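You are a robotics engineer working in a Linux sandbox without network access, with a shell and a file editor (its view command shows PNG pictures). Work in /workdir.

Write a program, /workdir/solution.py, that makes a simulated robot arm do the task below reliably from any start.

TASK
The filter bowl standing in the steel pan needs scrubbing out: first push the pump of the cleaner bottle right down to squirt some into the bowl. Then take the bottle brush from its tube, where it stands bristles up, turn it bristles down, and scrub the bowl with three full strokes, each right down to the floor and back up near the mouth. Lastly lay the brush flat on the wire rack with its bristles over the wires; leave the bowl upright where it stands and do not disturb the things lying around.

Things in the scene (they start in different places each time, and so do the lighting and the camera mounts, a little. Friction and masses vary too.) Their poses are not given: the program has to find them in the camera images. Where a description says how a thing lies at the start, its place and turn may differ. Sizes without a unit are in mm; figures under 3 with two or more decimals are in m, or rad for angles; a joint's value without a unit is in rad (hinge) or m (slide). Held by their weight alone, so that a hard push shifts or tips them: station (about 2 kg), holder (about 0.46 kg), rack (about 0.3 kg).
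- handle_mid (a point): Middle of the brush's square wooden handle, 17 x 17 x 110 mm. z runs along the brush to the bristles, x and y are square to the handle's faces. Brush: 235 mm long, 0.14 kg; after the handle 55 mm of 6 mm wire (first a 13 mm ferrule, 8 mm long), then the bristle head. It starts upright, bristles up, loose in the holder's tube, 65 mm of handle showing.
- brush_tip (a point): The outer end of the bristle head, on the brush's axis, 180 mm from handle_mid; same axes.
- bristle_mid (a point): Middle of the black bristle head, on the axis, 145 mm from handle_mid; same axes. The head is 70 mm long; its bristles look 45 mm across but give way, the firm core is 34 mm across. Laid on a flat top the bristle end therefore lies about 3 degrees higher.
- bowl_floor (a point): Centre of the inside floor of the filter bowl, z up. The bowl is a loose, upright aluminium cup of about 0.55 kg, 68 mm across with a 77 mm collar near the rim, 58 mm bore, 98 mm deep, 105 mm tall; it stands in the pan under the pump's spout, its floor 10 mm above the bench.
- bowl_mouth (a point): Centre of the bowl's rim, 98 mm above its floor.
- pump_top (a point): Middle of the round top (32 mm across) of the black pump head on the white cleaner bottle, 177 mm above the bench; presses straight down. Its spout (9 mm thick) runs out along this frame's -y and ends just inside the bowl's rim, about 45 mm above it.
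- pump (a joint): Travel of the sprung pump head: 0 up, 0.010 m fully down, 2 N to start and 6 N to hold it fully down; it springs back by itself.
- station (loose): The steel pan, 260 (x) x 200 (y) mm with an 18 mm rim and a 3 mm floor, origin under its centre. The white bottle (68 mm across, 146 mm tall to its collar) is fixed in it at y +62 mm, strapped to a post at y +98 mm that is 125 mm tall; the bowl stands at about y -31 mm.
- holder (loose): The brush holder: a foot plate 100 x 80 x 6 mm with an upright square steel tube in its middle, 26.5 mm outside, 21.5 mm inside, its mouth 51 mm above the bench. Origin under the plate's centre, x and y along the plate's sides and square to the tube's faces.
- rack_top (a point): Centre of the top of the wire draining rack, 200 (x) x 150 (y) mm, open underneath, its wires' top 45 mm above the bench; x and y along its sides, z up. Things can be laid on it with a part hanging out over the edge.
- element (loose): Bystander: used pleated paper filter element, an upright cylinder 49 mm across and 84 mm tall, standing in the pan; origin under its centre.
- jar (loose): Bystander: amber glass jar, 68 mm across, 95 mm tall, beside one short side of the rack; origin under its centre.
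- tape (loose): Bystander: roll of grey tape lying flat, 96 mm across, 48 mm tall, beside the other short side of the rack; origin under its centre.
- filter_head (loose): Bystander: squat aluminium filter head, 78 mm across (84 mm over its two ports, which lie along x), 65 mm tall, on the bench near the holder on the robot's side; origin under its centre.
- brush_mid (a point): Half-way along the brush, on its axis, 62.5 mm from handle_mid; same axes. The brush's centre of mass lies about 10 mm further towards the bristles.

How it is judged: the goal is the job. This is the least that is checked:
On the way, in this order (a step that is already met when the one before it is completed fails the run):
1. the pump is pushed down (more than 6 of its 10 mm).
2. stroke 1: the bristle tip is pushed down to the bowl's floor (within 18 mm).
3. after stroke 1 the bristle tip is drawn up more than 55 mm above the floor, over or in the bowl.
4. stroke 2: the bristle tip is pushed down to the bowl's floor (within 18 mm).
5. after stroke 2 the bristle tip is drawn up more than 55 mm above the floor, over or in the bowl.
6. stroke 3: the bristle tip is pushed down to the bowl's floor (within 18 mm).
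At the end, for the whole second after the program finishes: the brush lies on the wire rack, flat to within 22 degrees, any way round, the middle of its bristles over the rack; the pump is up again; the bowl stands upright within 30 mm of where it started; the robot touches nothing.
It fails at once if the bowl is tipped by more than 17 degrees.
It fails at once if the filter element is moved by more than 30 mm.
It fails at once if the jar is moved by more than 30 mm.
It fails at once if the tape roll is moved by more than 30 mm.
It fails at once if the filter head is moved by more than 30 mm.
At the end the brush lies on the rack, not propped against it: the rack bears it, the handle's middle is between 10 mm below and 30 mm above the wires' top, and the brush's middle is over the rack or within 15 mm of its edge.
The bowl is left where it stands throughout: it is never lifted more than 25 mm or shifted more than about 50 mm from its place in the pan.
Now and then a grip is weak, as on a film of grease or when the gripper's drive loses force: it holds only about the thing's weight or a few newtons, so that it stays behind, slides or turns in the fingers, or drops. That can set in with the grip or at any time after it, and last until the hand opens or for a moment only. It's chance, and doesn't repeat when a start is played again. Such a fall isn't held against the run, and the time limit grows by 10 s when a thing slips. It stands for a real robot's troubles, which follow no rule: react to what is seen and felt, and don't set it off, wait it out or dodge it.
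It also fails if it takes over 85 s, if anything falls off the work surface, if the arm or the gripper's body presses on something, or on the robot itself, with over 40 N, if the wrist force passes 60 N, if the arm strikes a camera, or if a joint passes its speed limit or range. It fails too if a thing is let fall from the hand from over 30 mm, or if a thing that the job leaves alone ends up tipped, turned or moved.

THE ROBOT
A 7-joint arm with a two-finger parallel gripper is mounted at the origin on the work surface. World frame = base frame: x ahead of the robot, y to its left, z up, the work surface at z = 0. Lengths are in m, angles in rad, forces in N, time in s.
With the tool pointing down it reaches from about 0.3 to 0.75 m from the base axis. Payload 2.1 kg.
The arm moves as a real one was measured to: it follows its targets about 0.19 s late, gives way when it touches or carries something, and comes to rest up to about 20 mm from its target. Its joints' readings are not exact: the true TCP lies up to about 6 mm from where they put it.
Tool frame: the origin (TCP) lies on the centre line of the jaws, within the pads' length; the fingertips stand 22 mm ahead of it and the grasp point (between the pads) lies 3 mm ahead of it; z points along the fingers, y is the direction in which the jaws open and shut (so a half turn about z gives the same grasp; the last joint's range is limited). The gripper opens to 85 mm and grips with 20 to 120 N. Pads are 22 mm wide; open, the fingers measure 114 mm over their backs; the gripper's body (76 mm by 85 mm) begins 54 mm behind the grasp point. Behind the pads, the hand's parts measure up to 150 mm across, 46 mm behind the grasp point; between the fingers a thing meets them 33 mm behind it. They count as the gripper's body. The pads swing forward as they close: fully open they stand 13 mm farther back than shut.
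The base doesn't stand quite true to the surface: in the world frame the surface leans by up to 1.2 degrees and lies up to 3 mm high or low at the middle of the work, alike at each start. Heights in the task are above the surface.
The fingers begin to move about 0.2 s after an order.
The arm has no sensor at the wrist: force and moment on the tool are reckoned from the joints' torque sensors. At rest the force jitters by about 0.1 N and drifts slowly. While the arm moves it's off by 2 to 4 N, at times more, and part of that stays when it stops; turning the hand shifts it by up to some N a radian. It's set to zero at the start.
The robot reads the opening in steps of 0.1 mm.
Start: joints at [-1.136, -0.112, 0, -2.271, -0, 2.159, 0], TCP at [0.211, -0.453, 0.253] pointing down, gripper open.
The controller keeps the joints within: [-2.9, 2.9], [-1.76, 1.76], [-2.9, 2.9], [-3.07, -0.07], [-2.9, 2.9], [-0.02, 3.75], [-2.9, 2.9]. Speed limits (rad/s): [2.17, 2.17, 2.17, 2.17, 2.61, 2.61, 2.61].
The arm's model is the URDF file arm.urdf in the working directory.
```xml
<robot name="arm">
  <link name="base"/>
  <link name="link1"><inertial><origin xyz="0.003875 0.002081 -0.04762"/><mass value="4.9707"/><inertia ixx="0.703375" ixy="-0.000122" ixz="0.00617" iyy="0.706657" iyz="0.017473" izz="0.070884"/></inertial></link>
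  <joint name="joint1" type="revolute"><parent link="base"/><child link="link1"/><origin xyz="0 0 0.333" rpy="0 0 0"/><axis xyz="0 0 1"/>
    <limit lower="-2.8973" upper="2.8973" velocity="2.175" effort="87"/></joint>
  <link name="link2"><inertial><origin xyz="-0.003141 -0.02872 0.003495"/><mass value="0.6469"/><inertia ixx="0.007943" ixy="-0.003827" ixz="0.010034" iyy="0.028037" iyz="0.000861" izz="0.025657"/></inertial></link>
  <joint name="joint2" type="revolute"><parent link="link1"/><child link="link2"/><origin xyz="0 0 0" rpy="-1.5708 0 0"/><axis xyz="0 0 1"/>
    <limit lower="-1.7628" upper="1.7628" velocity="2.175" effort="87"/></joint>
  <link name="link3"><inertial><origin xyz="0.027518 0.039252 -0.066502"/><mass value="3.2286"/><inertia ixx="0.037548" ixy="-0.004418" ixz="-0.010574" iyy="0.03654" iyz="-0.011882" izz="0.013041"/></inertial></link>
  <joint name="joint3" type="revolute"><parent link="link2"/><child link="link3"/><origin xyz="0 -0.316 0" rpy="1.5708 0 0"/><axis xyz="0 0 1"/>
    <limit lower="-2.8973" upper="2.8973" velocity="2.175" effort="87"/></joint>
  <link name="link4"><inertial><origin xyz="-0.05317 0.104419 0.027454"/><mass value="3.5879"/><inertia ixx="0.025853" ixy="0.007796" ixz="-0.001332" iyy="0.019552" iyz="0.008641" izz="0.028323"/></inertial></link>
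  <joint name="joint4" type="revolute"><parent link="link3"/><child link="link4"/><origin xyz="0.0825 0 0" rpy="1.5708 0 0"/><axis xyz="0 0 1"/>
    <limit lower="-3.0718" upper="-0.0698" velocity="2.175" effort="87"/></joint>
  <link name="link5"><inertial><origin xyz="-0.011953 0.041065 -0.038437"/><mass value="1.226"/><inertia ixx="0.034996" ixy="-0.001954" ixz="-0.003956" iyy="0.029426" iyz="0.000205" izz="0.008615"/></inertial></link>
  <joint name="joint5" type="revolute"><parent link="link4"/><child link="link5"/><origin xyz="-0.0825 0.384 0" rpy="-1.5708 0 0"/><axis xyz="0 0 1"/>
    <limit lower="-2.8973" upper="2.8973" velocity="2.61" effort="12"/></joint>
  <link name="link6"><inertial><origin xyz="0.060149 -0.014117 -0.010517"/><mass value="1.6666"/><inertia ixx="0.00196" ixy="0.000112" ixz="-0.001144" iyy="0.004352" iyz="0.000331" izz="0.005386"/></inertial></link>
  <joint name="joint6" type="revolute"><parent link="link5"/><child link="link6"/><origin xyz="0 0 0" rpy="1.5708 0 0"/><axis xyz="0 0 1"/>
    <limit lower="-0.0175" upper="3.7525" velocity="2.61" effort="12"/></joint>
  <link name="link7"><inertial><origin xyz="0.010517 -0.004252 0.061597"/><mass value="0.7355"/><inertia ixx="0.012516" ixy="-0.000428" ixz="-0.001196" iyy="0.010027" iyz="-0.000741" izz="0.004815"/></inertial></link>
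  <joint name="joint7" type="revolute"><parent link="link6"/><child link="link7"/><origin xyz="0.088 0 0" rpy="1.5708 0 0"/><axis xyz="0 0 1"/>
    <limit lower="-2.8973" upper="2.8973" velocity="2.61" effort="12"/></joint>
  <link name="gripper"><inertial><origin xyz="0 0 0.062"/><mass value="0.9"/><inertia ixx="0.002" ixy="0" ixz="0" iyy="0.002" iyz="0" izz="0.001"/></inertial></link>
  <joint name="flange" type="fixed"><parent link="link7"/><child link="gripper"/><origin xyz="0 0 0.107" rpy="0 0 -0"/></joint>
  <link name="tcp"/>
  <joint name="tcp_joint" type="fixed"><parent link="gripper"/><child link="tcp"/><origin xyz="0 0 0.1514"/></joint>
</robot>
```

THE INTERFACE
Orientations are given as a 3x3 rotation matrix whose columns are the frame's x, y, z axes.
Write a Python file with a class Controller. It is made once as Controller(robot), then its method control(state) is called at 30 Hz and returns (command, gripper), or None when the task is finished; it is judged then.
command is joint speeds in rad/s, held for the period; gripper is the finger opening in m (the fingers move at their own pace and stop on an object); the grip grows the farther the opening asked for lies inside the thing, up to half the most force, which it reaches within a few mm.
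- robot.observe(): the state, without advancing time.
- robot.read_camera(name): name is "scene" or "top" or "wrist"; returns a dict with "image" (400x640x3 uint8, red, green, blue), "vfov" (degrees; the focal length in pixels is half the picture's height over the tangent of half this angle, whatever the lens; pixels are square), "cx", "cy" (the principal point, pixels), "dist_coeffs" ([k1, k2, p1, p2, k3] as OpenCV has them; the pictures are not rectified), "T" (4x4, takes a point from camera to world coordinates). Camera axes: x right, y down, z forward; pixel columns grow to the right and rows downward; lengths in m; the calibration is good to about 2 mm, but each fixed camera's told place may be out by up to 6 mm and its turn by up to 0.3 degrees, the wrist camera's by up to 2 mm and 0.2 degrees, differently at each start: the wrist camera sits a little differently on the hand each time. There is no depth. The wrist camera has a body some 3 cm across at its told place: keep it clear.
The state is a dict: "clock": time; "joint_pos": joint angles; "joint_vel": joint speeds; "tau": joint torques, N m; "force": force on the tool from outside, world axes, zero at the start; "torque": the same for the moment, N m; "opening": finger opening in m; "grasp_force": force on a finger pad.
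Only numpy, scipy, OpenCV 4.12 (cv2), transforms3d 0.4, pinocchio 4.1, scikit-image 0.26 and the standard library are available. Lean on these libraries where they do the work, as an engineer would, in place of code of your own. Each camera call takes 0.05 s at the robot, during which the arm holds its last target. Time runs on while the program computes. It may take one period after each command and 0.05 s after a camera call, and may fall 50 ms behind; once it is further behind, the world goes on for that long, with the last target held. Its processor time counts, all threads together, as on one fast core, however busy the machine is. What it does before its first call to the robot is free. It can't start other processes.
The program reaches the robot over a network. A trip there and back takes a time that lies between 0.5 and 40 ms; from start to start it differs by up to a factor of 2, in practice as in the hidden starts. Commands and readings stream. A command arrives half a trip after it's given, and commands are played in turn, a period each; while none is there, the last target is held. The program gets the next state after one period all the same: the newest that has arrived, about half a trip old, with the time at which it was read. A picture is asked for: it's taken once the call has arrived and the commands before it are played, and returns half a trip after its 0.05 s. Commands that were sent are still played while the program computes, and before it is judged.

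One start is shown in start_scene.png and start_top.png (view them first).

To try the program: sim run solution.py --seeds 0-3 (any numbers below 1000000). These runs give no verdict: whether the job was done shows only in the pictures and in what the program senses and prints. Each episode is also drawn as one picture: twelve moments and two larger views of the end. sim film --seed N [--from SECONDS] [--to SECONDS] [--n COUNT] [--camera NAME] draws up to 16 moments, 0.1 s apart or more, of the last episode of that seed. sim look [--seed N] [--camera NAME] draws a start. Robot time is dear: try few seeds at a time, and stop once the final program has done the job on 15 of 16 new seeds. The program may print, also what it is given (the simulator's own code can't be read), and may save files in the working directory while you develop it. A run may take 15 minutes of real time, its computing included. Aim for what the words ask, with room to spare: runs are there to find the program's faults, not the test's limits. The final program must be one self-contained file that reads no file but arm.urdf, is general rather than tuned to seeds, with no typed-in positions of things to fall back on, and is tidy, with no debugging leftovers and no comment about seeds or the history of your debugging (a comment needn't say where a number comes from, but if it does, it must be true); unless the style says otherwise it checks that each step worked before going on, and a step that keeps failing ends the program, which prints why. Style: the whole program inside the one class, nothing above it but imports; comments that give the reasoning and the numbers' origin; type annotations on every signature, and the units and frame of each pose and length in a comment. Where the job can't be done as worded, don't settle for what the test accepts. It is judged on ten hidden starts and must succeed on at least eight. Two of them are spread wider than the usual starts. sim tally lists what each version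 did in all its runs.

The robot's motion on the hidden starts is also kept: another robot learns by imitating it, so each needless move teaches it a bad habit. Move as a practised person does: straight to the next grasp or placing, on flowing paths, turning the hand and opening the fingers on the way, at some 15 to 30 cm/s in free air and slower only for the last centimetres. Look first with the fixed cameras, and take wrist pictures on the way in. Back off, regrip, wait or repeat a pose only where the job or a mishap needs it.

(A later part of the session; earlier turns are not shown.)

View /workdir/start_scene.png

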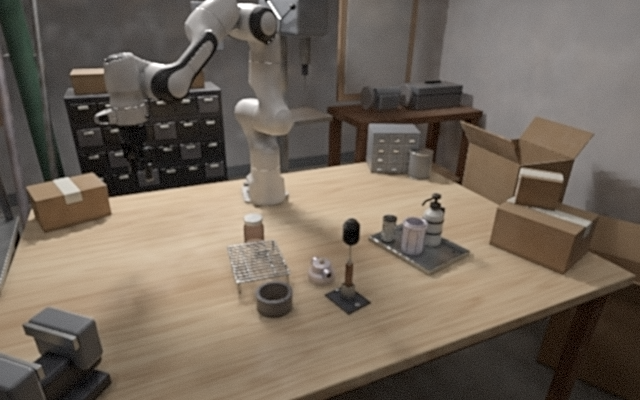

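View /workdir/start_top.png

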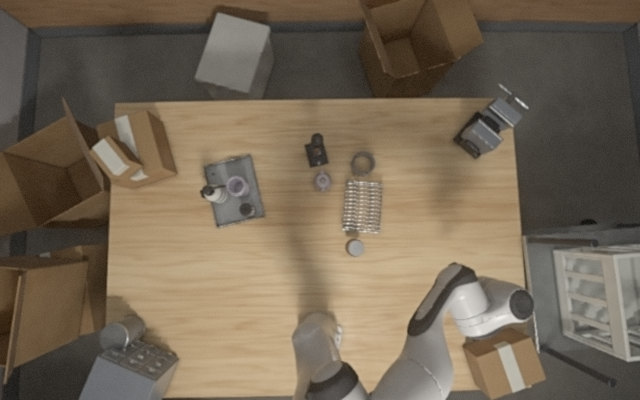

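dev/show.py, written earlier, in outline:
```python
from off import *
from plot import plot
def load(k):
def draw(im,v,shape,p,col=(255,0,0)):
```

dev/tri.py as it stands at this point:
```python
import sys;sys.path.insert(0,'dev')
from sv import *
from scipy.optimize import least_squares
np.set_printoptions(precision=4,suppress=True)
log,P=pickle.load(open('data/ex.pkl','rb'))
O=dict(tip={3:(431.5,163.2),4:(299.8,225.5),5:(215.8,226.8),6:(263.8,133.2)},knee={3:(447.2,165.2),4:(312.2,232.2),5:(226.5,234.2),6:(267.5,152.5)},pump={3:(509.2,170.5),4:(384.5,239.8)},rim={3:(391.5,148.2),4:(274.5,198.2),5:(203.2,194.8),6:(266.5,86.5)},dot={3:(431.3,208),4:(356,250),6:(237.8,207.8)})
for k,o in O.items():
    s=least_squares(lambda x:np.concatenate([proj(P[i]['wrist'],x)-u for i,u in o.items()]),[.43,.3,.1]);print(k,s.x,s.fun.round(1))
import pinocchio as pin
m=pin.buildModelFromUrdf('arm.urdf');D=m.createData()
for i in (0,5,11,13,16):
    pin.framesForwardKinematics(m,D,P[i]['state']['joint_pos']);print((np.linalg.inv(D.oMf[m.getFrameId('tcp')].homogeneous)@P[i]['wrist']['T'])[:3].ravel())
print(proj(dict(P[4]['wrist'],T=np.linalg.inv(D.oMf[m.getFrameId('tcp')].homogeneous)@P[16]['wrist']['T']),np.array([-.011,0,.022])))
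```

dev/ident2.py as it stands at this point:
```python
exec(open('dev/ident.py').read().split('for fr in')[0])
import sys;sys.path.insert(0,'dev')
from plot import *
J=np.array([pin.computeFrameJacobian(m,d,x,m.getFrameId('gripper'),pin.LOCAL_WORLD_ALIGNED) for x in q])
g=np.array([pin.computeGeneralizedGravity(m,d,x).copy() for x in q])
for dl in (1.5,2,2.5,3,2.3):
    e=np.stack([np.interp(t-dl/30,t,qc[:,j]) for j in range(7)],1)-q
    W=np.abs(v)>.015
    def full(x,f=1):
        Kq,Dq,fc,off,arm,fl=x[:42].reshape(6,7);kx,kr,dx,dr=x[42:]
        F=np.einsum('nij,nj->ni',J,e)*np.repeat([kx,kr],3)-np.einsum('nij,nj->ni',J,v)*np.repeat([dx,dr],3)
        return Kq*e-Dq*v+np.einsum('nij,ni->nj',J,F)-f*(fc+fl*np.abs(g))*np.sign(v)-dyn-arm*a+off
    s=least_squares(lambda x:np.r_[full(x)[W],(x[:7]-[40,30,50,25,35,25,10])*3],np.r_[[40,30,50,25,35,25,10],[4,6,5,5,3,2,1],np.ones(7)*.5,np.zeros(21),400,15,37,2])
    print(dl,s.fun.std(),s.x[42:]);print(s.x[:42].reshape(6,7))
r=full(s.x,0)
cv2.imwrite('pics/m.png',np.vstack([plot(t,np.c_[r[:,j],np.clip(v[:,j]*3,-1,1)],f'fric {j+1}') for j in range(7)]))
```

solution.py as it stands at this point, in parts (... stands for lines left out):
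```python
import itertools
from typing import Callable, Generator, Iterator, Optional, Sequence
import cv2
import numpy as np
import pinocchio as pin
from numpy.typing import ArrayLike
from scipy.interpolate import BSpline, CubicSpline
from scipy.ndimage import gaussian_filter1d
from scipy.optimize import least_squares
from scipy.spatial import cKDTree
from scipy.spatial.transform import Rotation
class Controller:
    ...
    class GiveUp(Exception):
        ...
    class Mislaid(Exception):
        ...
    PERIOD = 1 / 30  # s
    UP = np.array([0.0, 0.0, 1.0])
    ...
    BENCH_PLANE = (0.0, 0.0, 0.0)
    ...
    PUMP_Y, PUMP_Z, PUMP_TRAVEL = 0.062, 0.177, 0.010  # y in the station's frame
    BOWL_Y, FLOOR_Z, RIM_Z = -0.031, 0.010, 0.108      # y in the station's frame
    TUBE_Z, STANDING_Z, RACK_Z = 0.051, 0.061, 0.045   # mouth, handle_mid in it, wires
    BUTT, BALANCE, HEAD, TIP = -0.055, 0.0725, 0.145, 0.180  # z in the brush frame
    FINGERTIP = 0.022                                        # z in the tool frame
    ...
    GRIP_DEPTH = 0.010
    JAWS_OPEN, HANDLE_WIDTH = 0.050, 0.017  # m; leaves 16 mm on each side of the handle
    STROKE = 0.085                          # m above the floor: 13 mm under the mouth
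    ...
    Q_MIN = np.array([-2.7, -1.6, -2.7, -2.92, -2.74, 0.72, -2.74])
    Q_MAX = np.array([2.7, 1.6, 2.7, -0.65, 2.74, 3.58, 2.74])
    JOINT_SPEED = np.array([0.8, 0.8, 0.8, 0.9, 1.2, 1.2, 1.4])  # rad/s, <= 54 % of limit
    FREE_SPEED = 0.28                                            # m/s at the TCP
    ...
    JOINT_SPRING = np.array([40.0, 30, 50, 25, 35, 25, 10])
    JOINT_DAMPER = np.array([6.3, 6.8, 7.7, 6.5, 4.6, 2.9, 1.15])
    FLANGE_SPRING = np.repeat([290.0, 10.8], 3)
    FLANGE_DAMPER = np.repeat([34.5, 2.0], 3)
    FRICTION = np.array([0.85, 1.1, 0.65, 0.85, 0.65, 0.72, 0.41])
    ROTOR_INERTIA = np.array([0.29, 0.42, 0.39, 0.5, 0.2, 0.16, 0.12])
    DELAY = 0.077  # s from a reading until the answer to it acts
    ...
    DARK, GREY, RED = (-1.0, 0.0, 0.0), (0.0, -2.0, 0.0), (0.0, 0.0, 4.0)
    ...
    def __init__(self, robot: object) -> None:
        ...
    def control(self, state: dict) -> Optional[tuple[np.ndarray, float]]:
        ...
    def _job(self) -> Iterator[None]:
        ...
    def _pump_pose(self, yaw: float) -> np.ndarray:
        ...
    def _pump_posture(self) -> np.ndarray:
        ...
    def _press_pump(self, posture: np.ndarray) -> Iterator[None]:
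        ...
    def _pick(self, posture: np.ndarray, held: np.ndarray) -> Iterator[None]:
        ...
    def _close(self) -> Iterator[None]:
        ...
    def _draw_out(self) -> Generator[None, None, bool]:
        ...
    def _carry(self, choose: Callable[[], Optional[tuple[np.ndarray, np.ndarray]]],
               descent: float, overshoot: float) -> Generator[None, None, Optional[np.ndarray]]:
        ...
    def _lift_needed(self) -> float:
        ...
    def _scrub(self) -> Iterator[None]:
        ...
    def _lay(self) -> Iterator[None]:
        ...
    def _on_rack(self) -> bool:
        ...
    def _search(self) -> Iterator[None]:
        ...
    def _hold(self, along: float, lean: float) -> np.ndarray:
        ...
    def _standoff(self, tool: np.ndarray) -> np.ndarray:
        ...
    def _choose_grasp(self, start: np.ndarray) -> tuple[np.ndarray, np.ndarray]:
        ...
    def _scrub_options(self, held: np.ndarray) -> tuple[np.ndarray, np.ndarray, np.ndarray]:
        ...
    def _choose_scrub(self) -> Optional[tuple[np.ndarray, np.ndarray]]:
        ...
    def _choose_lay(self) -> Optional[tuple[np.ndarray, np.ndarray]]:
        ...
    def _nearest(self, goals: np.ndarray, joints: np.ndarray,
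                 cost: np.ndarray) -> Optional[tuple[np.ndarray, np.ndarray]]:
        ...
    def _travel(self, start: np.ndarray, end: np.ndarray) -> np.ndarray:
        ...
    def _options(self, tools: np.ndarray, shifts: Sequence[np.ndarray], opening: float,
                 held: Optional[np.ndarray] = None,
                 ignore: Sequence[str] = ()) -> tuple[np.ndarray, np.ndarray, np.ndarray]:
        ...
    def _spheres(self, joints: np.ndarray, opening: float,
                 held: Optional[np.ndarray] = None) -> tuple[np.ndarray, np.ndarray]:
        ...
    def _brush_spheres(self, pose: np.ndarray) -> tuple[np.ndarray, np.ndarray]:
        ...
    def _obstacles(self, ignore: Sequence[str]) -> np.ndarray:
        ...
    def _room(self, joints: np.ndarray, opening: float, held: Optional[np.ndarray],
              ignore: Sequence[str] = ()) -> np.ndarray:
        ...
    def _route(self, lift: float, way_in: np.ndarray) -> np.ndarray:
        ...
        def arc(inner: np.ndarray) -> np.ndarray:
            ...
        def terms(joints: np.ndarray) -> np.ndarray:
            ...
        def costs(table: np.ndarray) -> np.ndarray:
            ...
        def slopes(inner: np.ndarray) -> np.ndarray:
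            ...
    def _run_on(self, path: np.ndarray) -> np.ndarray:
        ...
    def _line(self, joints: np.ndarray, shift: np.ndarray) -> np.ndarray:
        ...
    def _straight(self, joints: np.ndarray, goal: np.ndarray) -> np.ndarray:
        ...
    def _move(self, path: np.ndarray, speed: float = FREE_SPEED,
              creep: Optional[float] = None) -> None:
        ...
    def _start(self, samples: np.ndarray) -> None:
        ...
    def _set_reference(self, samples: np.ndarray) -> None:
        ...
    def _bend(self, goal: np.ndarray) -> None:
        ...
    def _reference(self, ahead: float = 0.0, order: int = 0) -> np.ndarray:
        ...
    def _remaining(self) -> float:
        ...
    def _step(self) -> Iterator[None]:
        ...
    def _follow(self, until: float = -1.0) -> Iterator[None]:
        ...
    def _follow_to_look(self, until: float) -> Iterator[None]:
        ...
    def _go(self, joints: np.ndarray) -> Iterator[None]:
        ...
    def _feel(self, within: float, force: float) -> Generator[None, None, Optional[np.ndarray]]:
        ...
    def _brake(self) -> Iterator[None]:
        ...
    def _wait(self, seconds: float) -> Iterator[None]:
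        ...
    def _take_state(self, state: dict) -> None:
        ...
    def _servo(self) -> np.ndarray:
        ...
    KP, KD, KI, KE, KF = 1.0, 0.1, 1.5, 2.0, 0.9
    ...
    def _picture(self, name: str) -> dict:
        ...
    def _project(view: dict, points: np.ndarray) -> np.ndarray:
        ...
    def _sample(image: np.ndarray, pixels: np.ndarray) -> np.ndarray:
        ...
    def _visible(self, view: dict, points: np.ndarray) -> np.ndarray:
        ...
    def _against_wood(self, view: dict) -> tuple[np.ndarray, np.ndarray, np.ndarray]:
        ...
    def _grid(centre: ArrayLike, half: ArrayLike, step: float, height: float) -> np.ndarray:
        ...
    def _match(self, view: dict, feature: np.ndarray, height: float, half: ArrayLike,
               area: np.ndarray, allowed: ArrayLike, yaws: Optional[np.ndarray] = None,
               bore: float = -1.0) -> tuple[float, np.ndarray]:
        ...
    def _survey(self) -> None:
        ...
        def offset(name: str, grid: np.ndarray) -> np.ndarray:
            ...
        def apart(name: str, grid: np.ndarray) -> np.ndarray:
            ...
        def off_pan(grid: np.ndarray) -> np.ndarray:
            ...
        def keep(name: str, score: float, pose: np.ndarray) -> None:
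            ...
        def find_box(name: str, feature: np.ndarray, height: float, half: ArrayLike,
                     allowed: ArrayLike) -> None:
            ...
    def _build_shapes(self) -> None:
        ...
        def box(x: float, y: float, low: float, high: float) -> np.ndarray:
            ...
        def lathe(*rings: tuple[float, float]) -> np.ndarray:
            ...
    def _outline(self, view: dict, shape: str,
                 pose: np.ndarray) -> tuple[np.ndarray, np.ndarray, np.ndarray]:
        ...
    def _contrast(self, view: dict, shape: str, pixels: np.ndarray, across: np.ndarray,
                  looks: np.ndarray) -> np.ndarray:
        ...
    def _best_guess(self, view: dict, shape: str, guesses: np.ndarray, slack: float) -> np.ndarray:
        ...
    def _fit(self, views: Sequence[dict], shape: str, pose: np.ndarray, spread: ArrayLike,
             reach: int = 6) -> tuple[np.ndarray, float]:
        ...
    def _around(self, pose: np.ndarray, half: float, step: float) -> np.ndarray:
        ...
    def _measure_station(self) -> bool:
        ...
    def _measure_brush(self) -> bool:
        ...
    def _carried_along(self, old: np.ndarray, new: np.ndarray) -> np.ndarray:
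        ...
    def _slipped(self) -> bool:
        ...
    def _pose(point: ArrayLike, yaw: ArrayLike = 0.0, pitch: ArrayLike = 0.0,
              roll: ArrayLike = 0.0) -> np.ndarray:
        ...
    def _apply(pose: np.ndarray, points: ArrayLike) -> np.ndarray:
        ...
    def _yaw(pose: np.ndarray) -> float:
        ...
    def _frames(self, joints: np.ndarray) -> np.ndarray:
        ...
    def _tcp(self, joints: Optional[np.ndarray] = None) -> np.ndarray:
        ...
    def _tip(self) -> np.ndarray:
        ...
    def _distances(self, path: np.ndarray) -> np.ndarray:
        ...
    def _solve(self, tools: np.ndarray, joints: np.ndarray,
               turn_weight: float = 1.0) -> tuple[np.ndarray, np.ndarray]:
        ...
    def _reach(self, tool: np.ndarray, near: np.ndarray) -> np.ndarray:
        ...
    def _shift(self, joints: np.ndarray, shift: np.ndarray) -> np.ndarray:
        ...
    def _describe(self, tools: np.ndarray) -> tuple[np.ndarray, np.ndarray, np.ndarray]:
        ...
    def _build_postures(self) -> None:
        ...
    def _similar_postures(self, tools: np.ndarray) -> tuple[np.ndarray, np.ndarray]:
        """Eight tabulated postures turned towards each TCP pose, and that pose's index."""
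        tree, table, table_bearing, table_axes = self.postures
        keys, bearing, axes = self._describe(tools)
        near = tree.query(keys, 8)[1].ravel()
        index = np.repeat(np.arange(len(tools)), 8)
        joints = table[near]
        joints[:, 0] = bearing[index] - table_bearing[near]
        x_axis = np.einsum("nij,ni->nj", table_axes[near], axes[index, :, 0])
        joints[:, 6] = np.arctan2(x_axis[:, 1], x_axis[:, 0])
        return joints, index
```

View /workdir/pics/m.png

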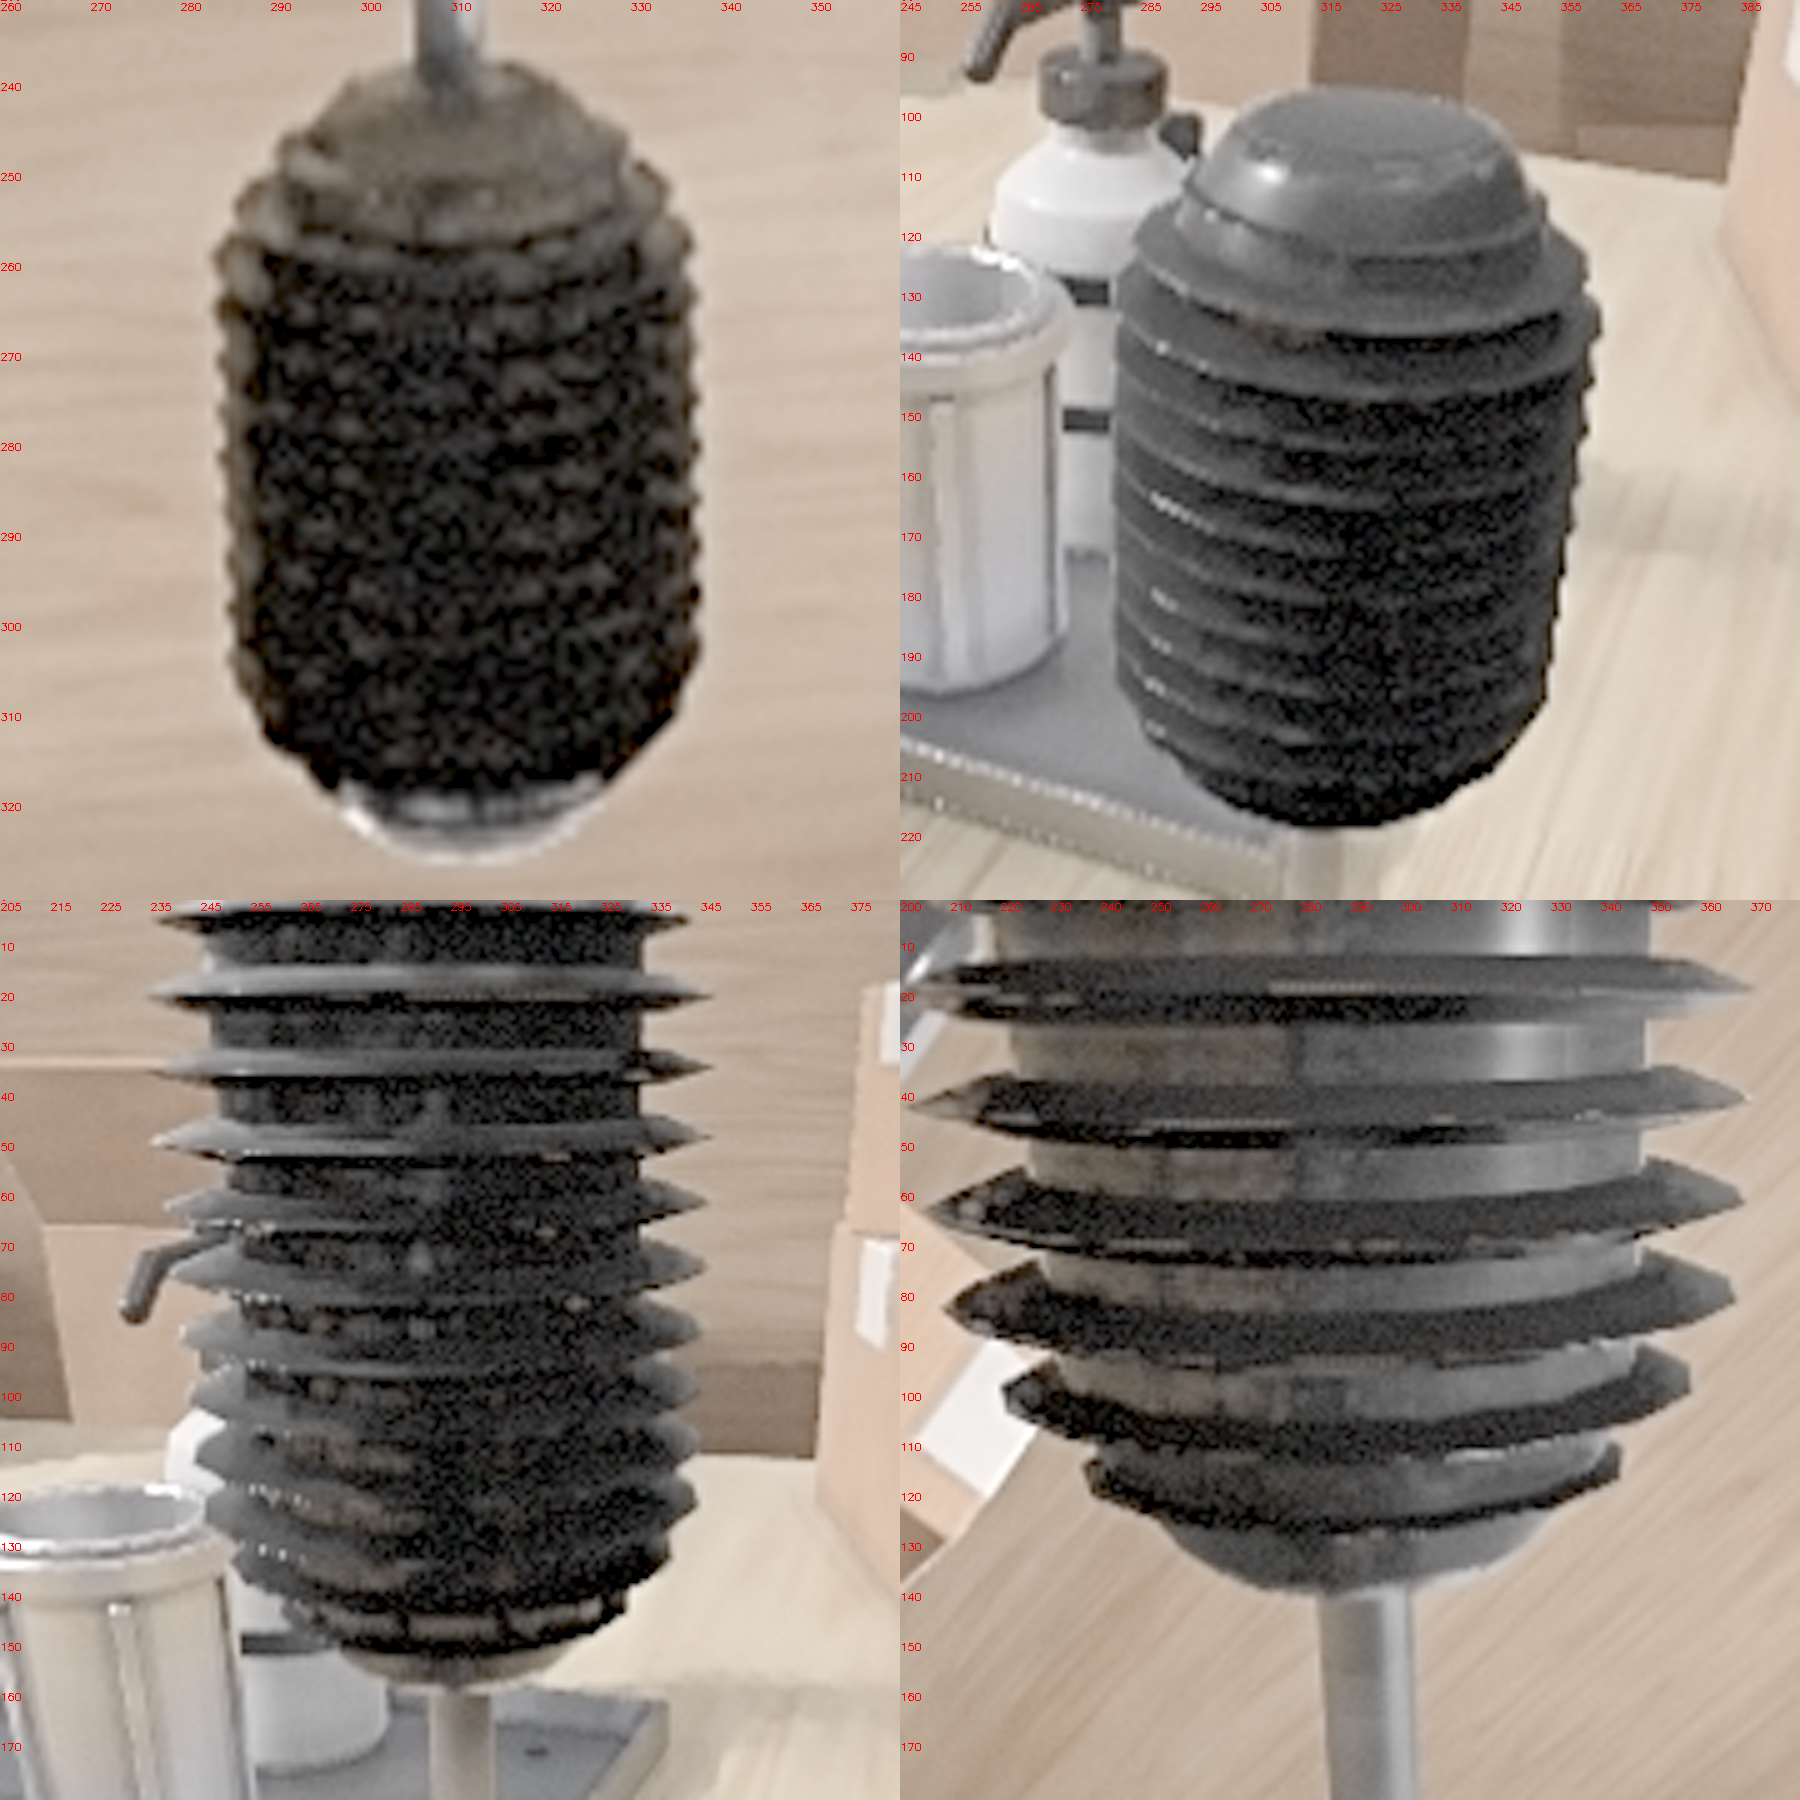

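```bash
cd /workdir; cat > dev/prof.py <<'E'
from show import *
from scipy.optimize import least_squares
L,V,F=load('0a');log,P=pickle.load(open('data/ex.pkl','rb'))
e=dict(P[15]['wrist'],focal=V[4]['focal'])
mount=np.linalg.inv(c._tcp(V[2]['state']['joint_pos']))@V[2]['T']
B=c._pose((.6056,.037,.058),.35);tool=lambda v:v['T']@np.linalg.inv(mount)
views=[(e,B),(V[4],B),(V[5],B),(V[9],tool(V[9])@c._pose((0,0,-.006))@c._hold(.039,-.23)),(V[17],tool(V[17])@c._pose((0,0,-.006))@c._hold(.039,-.4))]
def lathe(n,*r): a=np.arange(n)*2*np.pi/n;return np.array([(q*np.cos(t),q*np.sin(t),z) for q,z in r for t in a])/1000
def parts(p,N):
    z0,z1,R,r0,r1,re,ch,th=p;rr=np.full(N,R);rr[[0,-1]]=r0;rr[[1,-2]]=r1
    return [lathe(24,(re,110),(17,110+ch),(17,180-ch),(re,180))]+[lathe(24,(r,z),(r-5,z-th),(r-5,z+th)) for r,z in zip(rr,np.linspace(z0,z1,N))]
roi=[];tg=[]
for v,p in views:
    u=c._project(v,c._apply(p,lathe(8,(28,105),(28,185))));a=np.maximum(u.min(0).astype(int)-6,0);b=u.max(0).astype(int)+6;roi.append((a,b))
    g=v['image'][a[1]:b[1],a[0]:b[0]].mean(-1);bg=np.percentile(g,75);t=np.clip((.8*bg-g)/(.45*bg),0,1);t[cv2.erode(cv2.morphologyEx((t>.5).astype('u1'),cv2.MORPH_CLOSE,np.ones((1,25))),np.ones((3,3)))>0]=1;tg.append(t)
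def ren(i,x,N):
    v,p=views[i];a,b=roi[i];m=np.zeros(((b-a)*4)[::-1],'u1');p=p@pin.exp6(np.r_[x[8+5*i:13+5*i],0]*[.001,.001,.001,.01,.01,0]).homogeneous
    for q in parts(x[:8],N): cv2.fillConvexPoly(m,cv2.convexHull((((c._project(v,c._apply(p,q))-a)*4+1.5)*16).astype('i4')),255,8,4)
    return cv2.resize(m,None,fx=.25,fy=.25,interpolation=cv2.INTER_AREA)/255
for N in (12,14,13):
    x=np.r_[114,176,22,17.5,21,10,7,1,np.zeros(25)]
    for bl,fr in((5,0),(2,.0),(1.5,1),(.8,1)):
      f=lambda x:np.concatenate([cv2.GaussianBlur(ren(i,x,N)-tg[i],(0,0),bl).ravel() for i in range(5)])
      for it in range(6):
        r=f(x);J=np.array([(f(x+d)-f(x-d))/.4 for d in .2*np.eye(33)]).T;w=1/(1+(r/.3)**2);pr=np.r_[np.zeros(8),np.tile([0,0,0,5,5],3),np.tile([.02,.02,0,0,0],2)]
        x=x-np.linalg.solve(J.T*w@J+np.diag(pr+np.r_[np.full(8,.3 if fr else 1e6),np.full(25,.05)]),J.T*w@r+pr*x)
    print(N,(r**2).sum(),x[:8]);print(x[8:].reshape(5,5))
tile([cv2.resize((np.dstack([ren(i,x,N),tg[i],tg[i]])*255).astype('u1'),(500,500)) for i in range(5)],3)
E
time python dev/prof.py
cat > dev/ident3.py <<'E'
from show import *
from scipy.optimize import least_squares
D=[]
for k in sys.argv[1:]:
  L,V,F=load(k);S=lambda k:np.array([l[0][k] for l in L]);t=S('clock');t=t+np.arange(len(t))*1e-6;q=S('joint_pos');v=S('joint_vel');qc=np.array([l[2] for l in L])
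  print(np.unique(np.diff(t).round(3),return_counts=True))
  a=np.gradient(v,t,axis=0);m,d=c.model,c.data
  dyn=np.array([pin.rnea(m,d,*x).copy()-pin.computeGeneralizedGravity(m,d,x[0]) for x in zip(q,v,a)]);J=np.array([pin.computeFrameJacobian(m,d,x,c.flange_id,pin.LOCAL_WORLD_ALIGNED) for x in q])
  ok=np.convolve(abs(np.r_[np.diff(t),0]-1/30)>.005,np.ones(11),'same')==0
  for dl in (1.5,2,2.5,3,3.5):
    e=np.stack([np.interp(t-dl/30,t,qc[:,j]) for j in range(7)],1)-q;W=(np.abs(v)>.03)&ok[:,None]
    def full(x):
        Dq,fc,off,arm=x[:28].reshape(4,7);kx,kr,dx,dr=x[28:]
        F=np.einsum('nij,nj->ni',J,e)*np.repeat([kx,kr],3)-np.einsum('nij,nj->ni',J,v)*np.repeat([dx,dr],3)
        return (C.JOINT_SPRING*e-Dq*v+np.einsum('nij,ni->nj',J,F)-fc*np.sign(v)-dyn-arm*a+off)[W]
    s=least_squares(full,np.ones(32),loss='soft_l1',f_scale=.3,x_scale='jac');print(dl,s.cost,s.x[28:],*s.x[:28].reshape(4,7))
E
python dev/ident3.py 0a
```

View /workdir/pics/n.png

```text
12 16031.908219572724 [115.61 175.03  22.29  16.89  20.94   9.39   9.83   0.94]
[[ -3.49   3.23   5.17  -0.21   0.02]
 [ -6.37 -21.84  14.54   0.02   0.26]
 [ -2.02   0.67  -0.38  -0.05  -0.71]
 [  5.82   0.5    0.06  -0.34  -6.7 ]
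 [  1.72  -0.87   2.03   0.53  -5.39]]
14 15598.163060889154 [115.9  176.31  22.29  17.1   20.83  10.     7.09   1.84]
[[ -4.01   3.88   4.67  -0.13   0.08]
 [ -6.14 -21.68  14.46   0.11   0.03]
 [ -2.55   7.44  -3.33   0.2   -0.06]
 [ 14.    10.1    0.03   6.58 -11.81]
 [-10.17   0.89   1.8    1.94   3.58]]
13 14676.261593778265 [115.37 175.84  22.83  16.6   20.87   9.78   9.68   1.48]
[[ -2.69   6.14   6.07   0.05  -0.21]
 [ -6.72 -21.93  14.28  -0.15   0.2 ]
 [ -1.15   4.55  -1.79  -0.17  -1.1 ]
 [ -5.48  -0.45   1.24  -0.77  -0.22]
 [ -8.18  -0.04   0.32   1.08   3.65]]
(array([0.03, 0.09, 0.1 , 0.11, 0.14, 0.15, 0.16]), array([705,   8,   5,   1,   3,   2,   3]))
1.5 319.4121289950355 [132.83  -2.68  15.13  -0.44] [8.16 7.38 7.67 7.95 5.5  3.95 1.72] [0.56 0.85 0.84 0.45 0.58 0.51 0.13] [ 0.06  0.4   0.01 -0.12 -0.03  0.23 -0.06] [ 0.13 -0.38  0.22  0.04  0.23  0.16  0.06]
2 249.19708271239324 [175.84   0.65  19.46   0.18] [7.45 7.26 6.66 7.3  5.01 3.53 1.51] [0.58 0.88 0.98 0.55 0.61 0.57 0.18] [ 0.09  0.53  0.11 -0.17 -0.06  0.26 -0.09] [ 0.18 -0.22  0.25  0.08  0.23  0.17  0.08]
2.5 181.82755671518953 [232.44   4.72  24.17   0.82] [6.72 7.23 5.66 6.61 4.5  3.05 1.3 ] [0.61 0.94 1.12 0.68 0.63 0.65 0.24] [ 0.11  0.7   0.21 -0.22 -0.09  0.29 -0.13] [ 0.22 -0.07  0.23  0.09  0.19  0.14  0.08]
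3 114.41504842150013 [299.23  10.09  28.47   1.52] [5.91 7.16 4.89 5.9  4.01 2.57 1.09] [0.64 1.03 1.15 0.82 0.67 0.74 0.32] [ 0.14  0.91  0.24 -0.29 -0.15  0.33 -0.18] [0.24 0.13 0.19 0.13 0.14 0.1  0.07]
3.5 90.83637368998068 [358.42  15.28  30.26   2.  ] [5.05 7.05 4.27 5.34 3.39 2.06 0.88] [0.71 1.15 1.16 0.91 0.73 0.82 0.4 ] [ 0.15  1.1   0.25 -0.33 -0.21  0.37 -0.21] [0.13 0.13 0.13 0.06 0.05 0.04 0.03]

real	1m44.585s
user	1m39.848s
sys	0m4.022s
```

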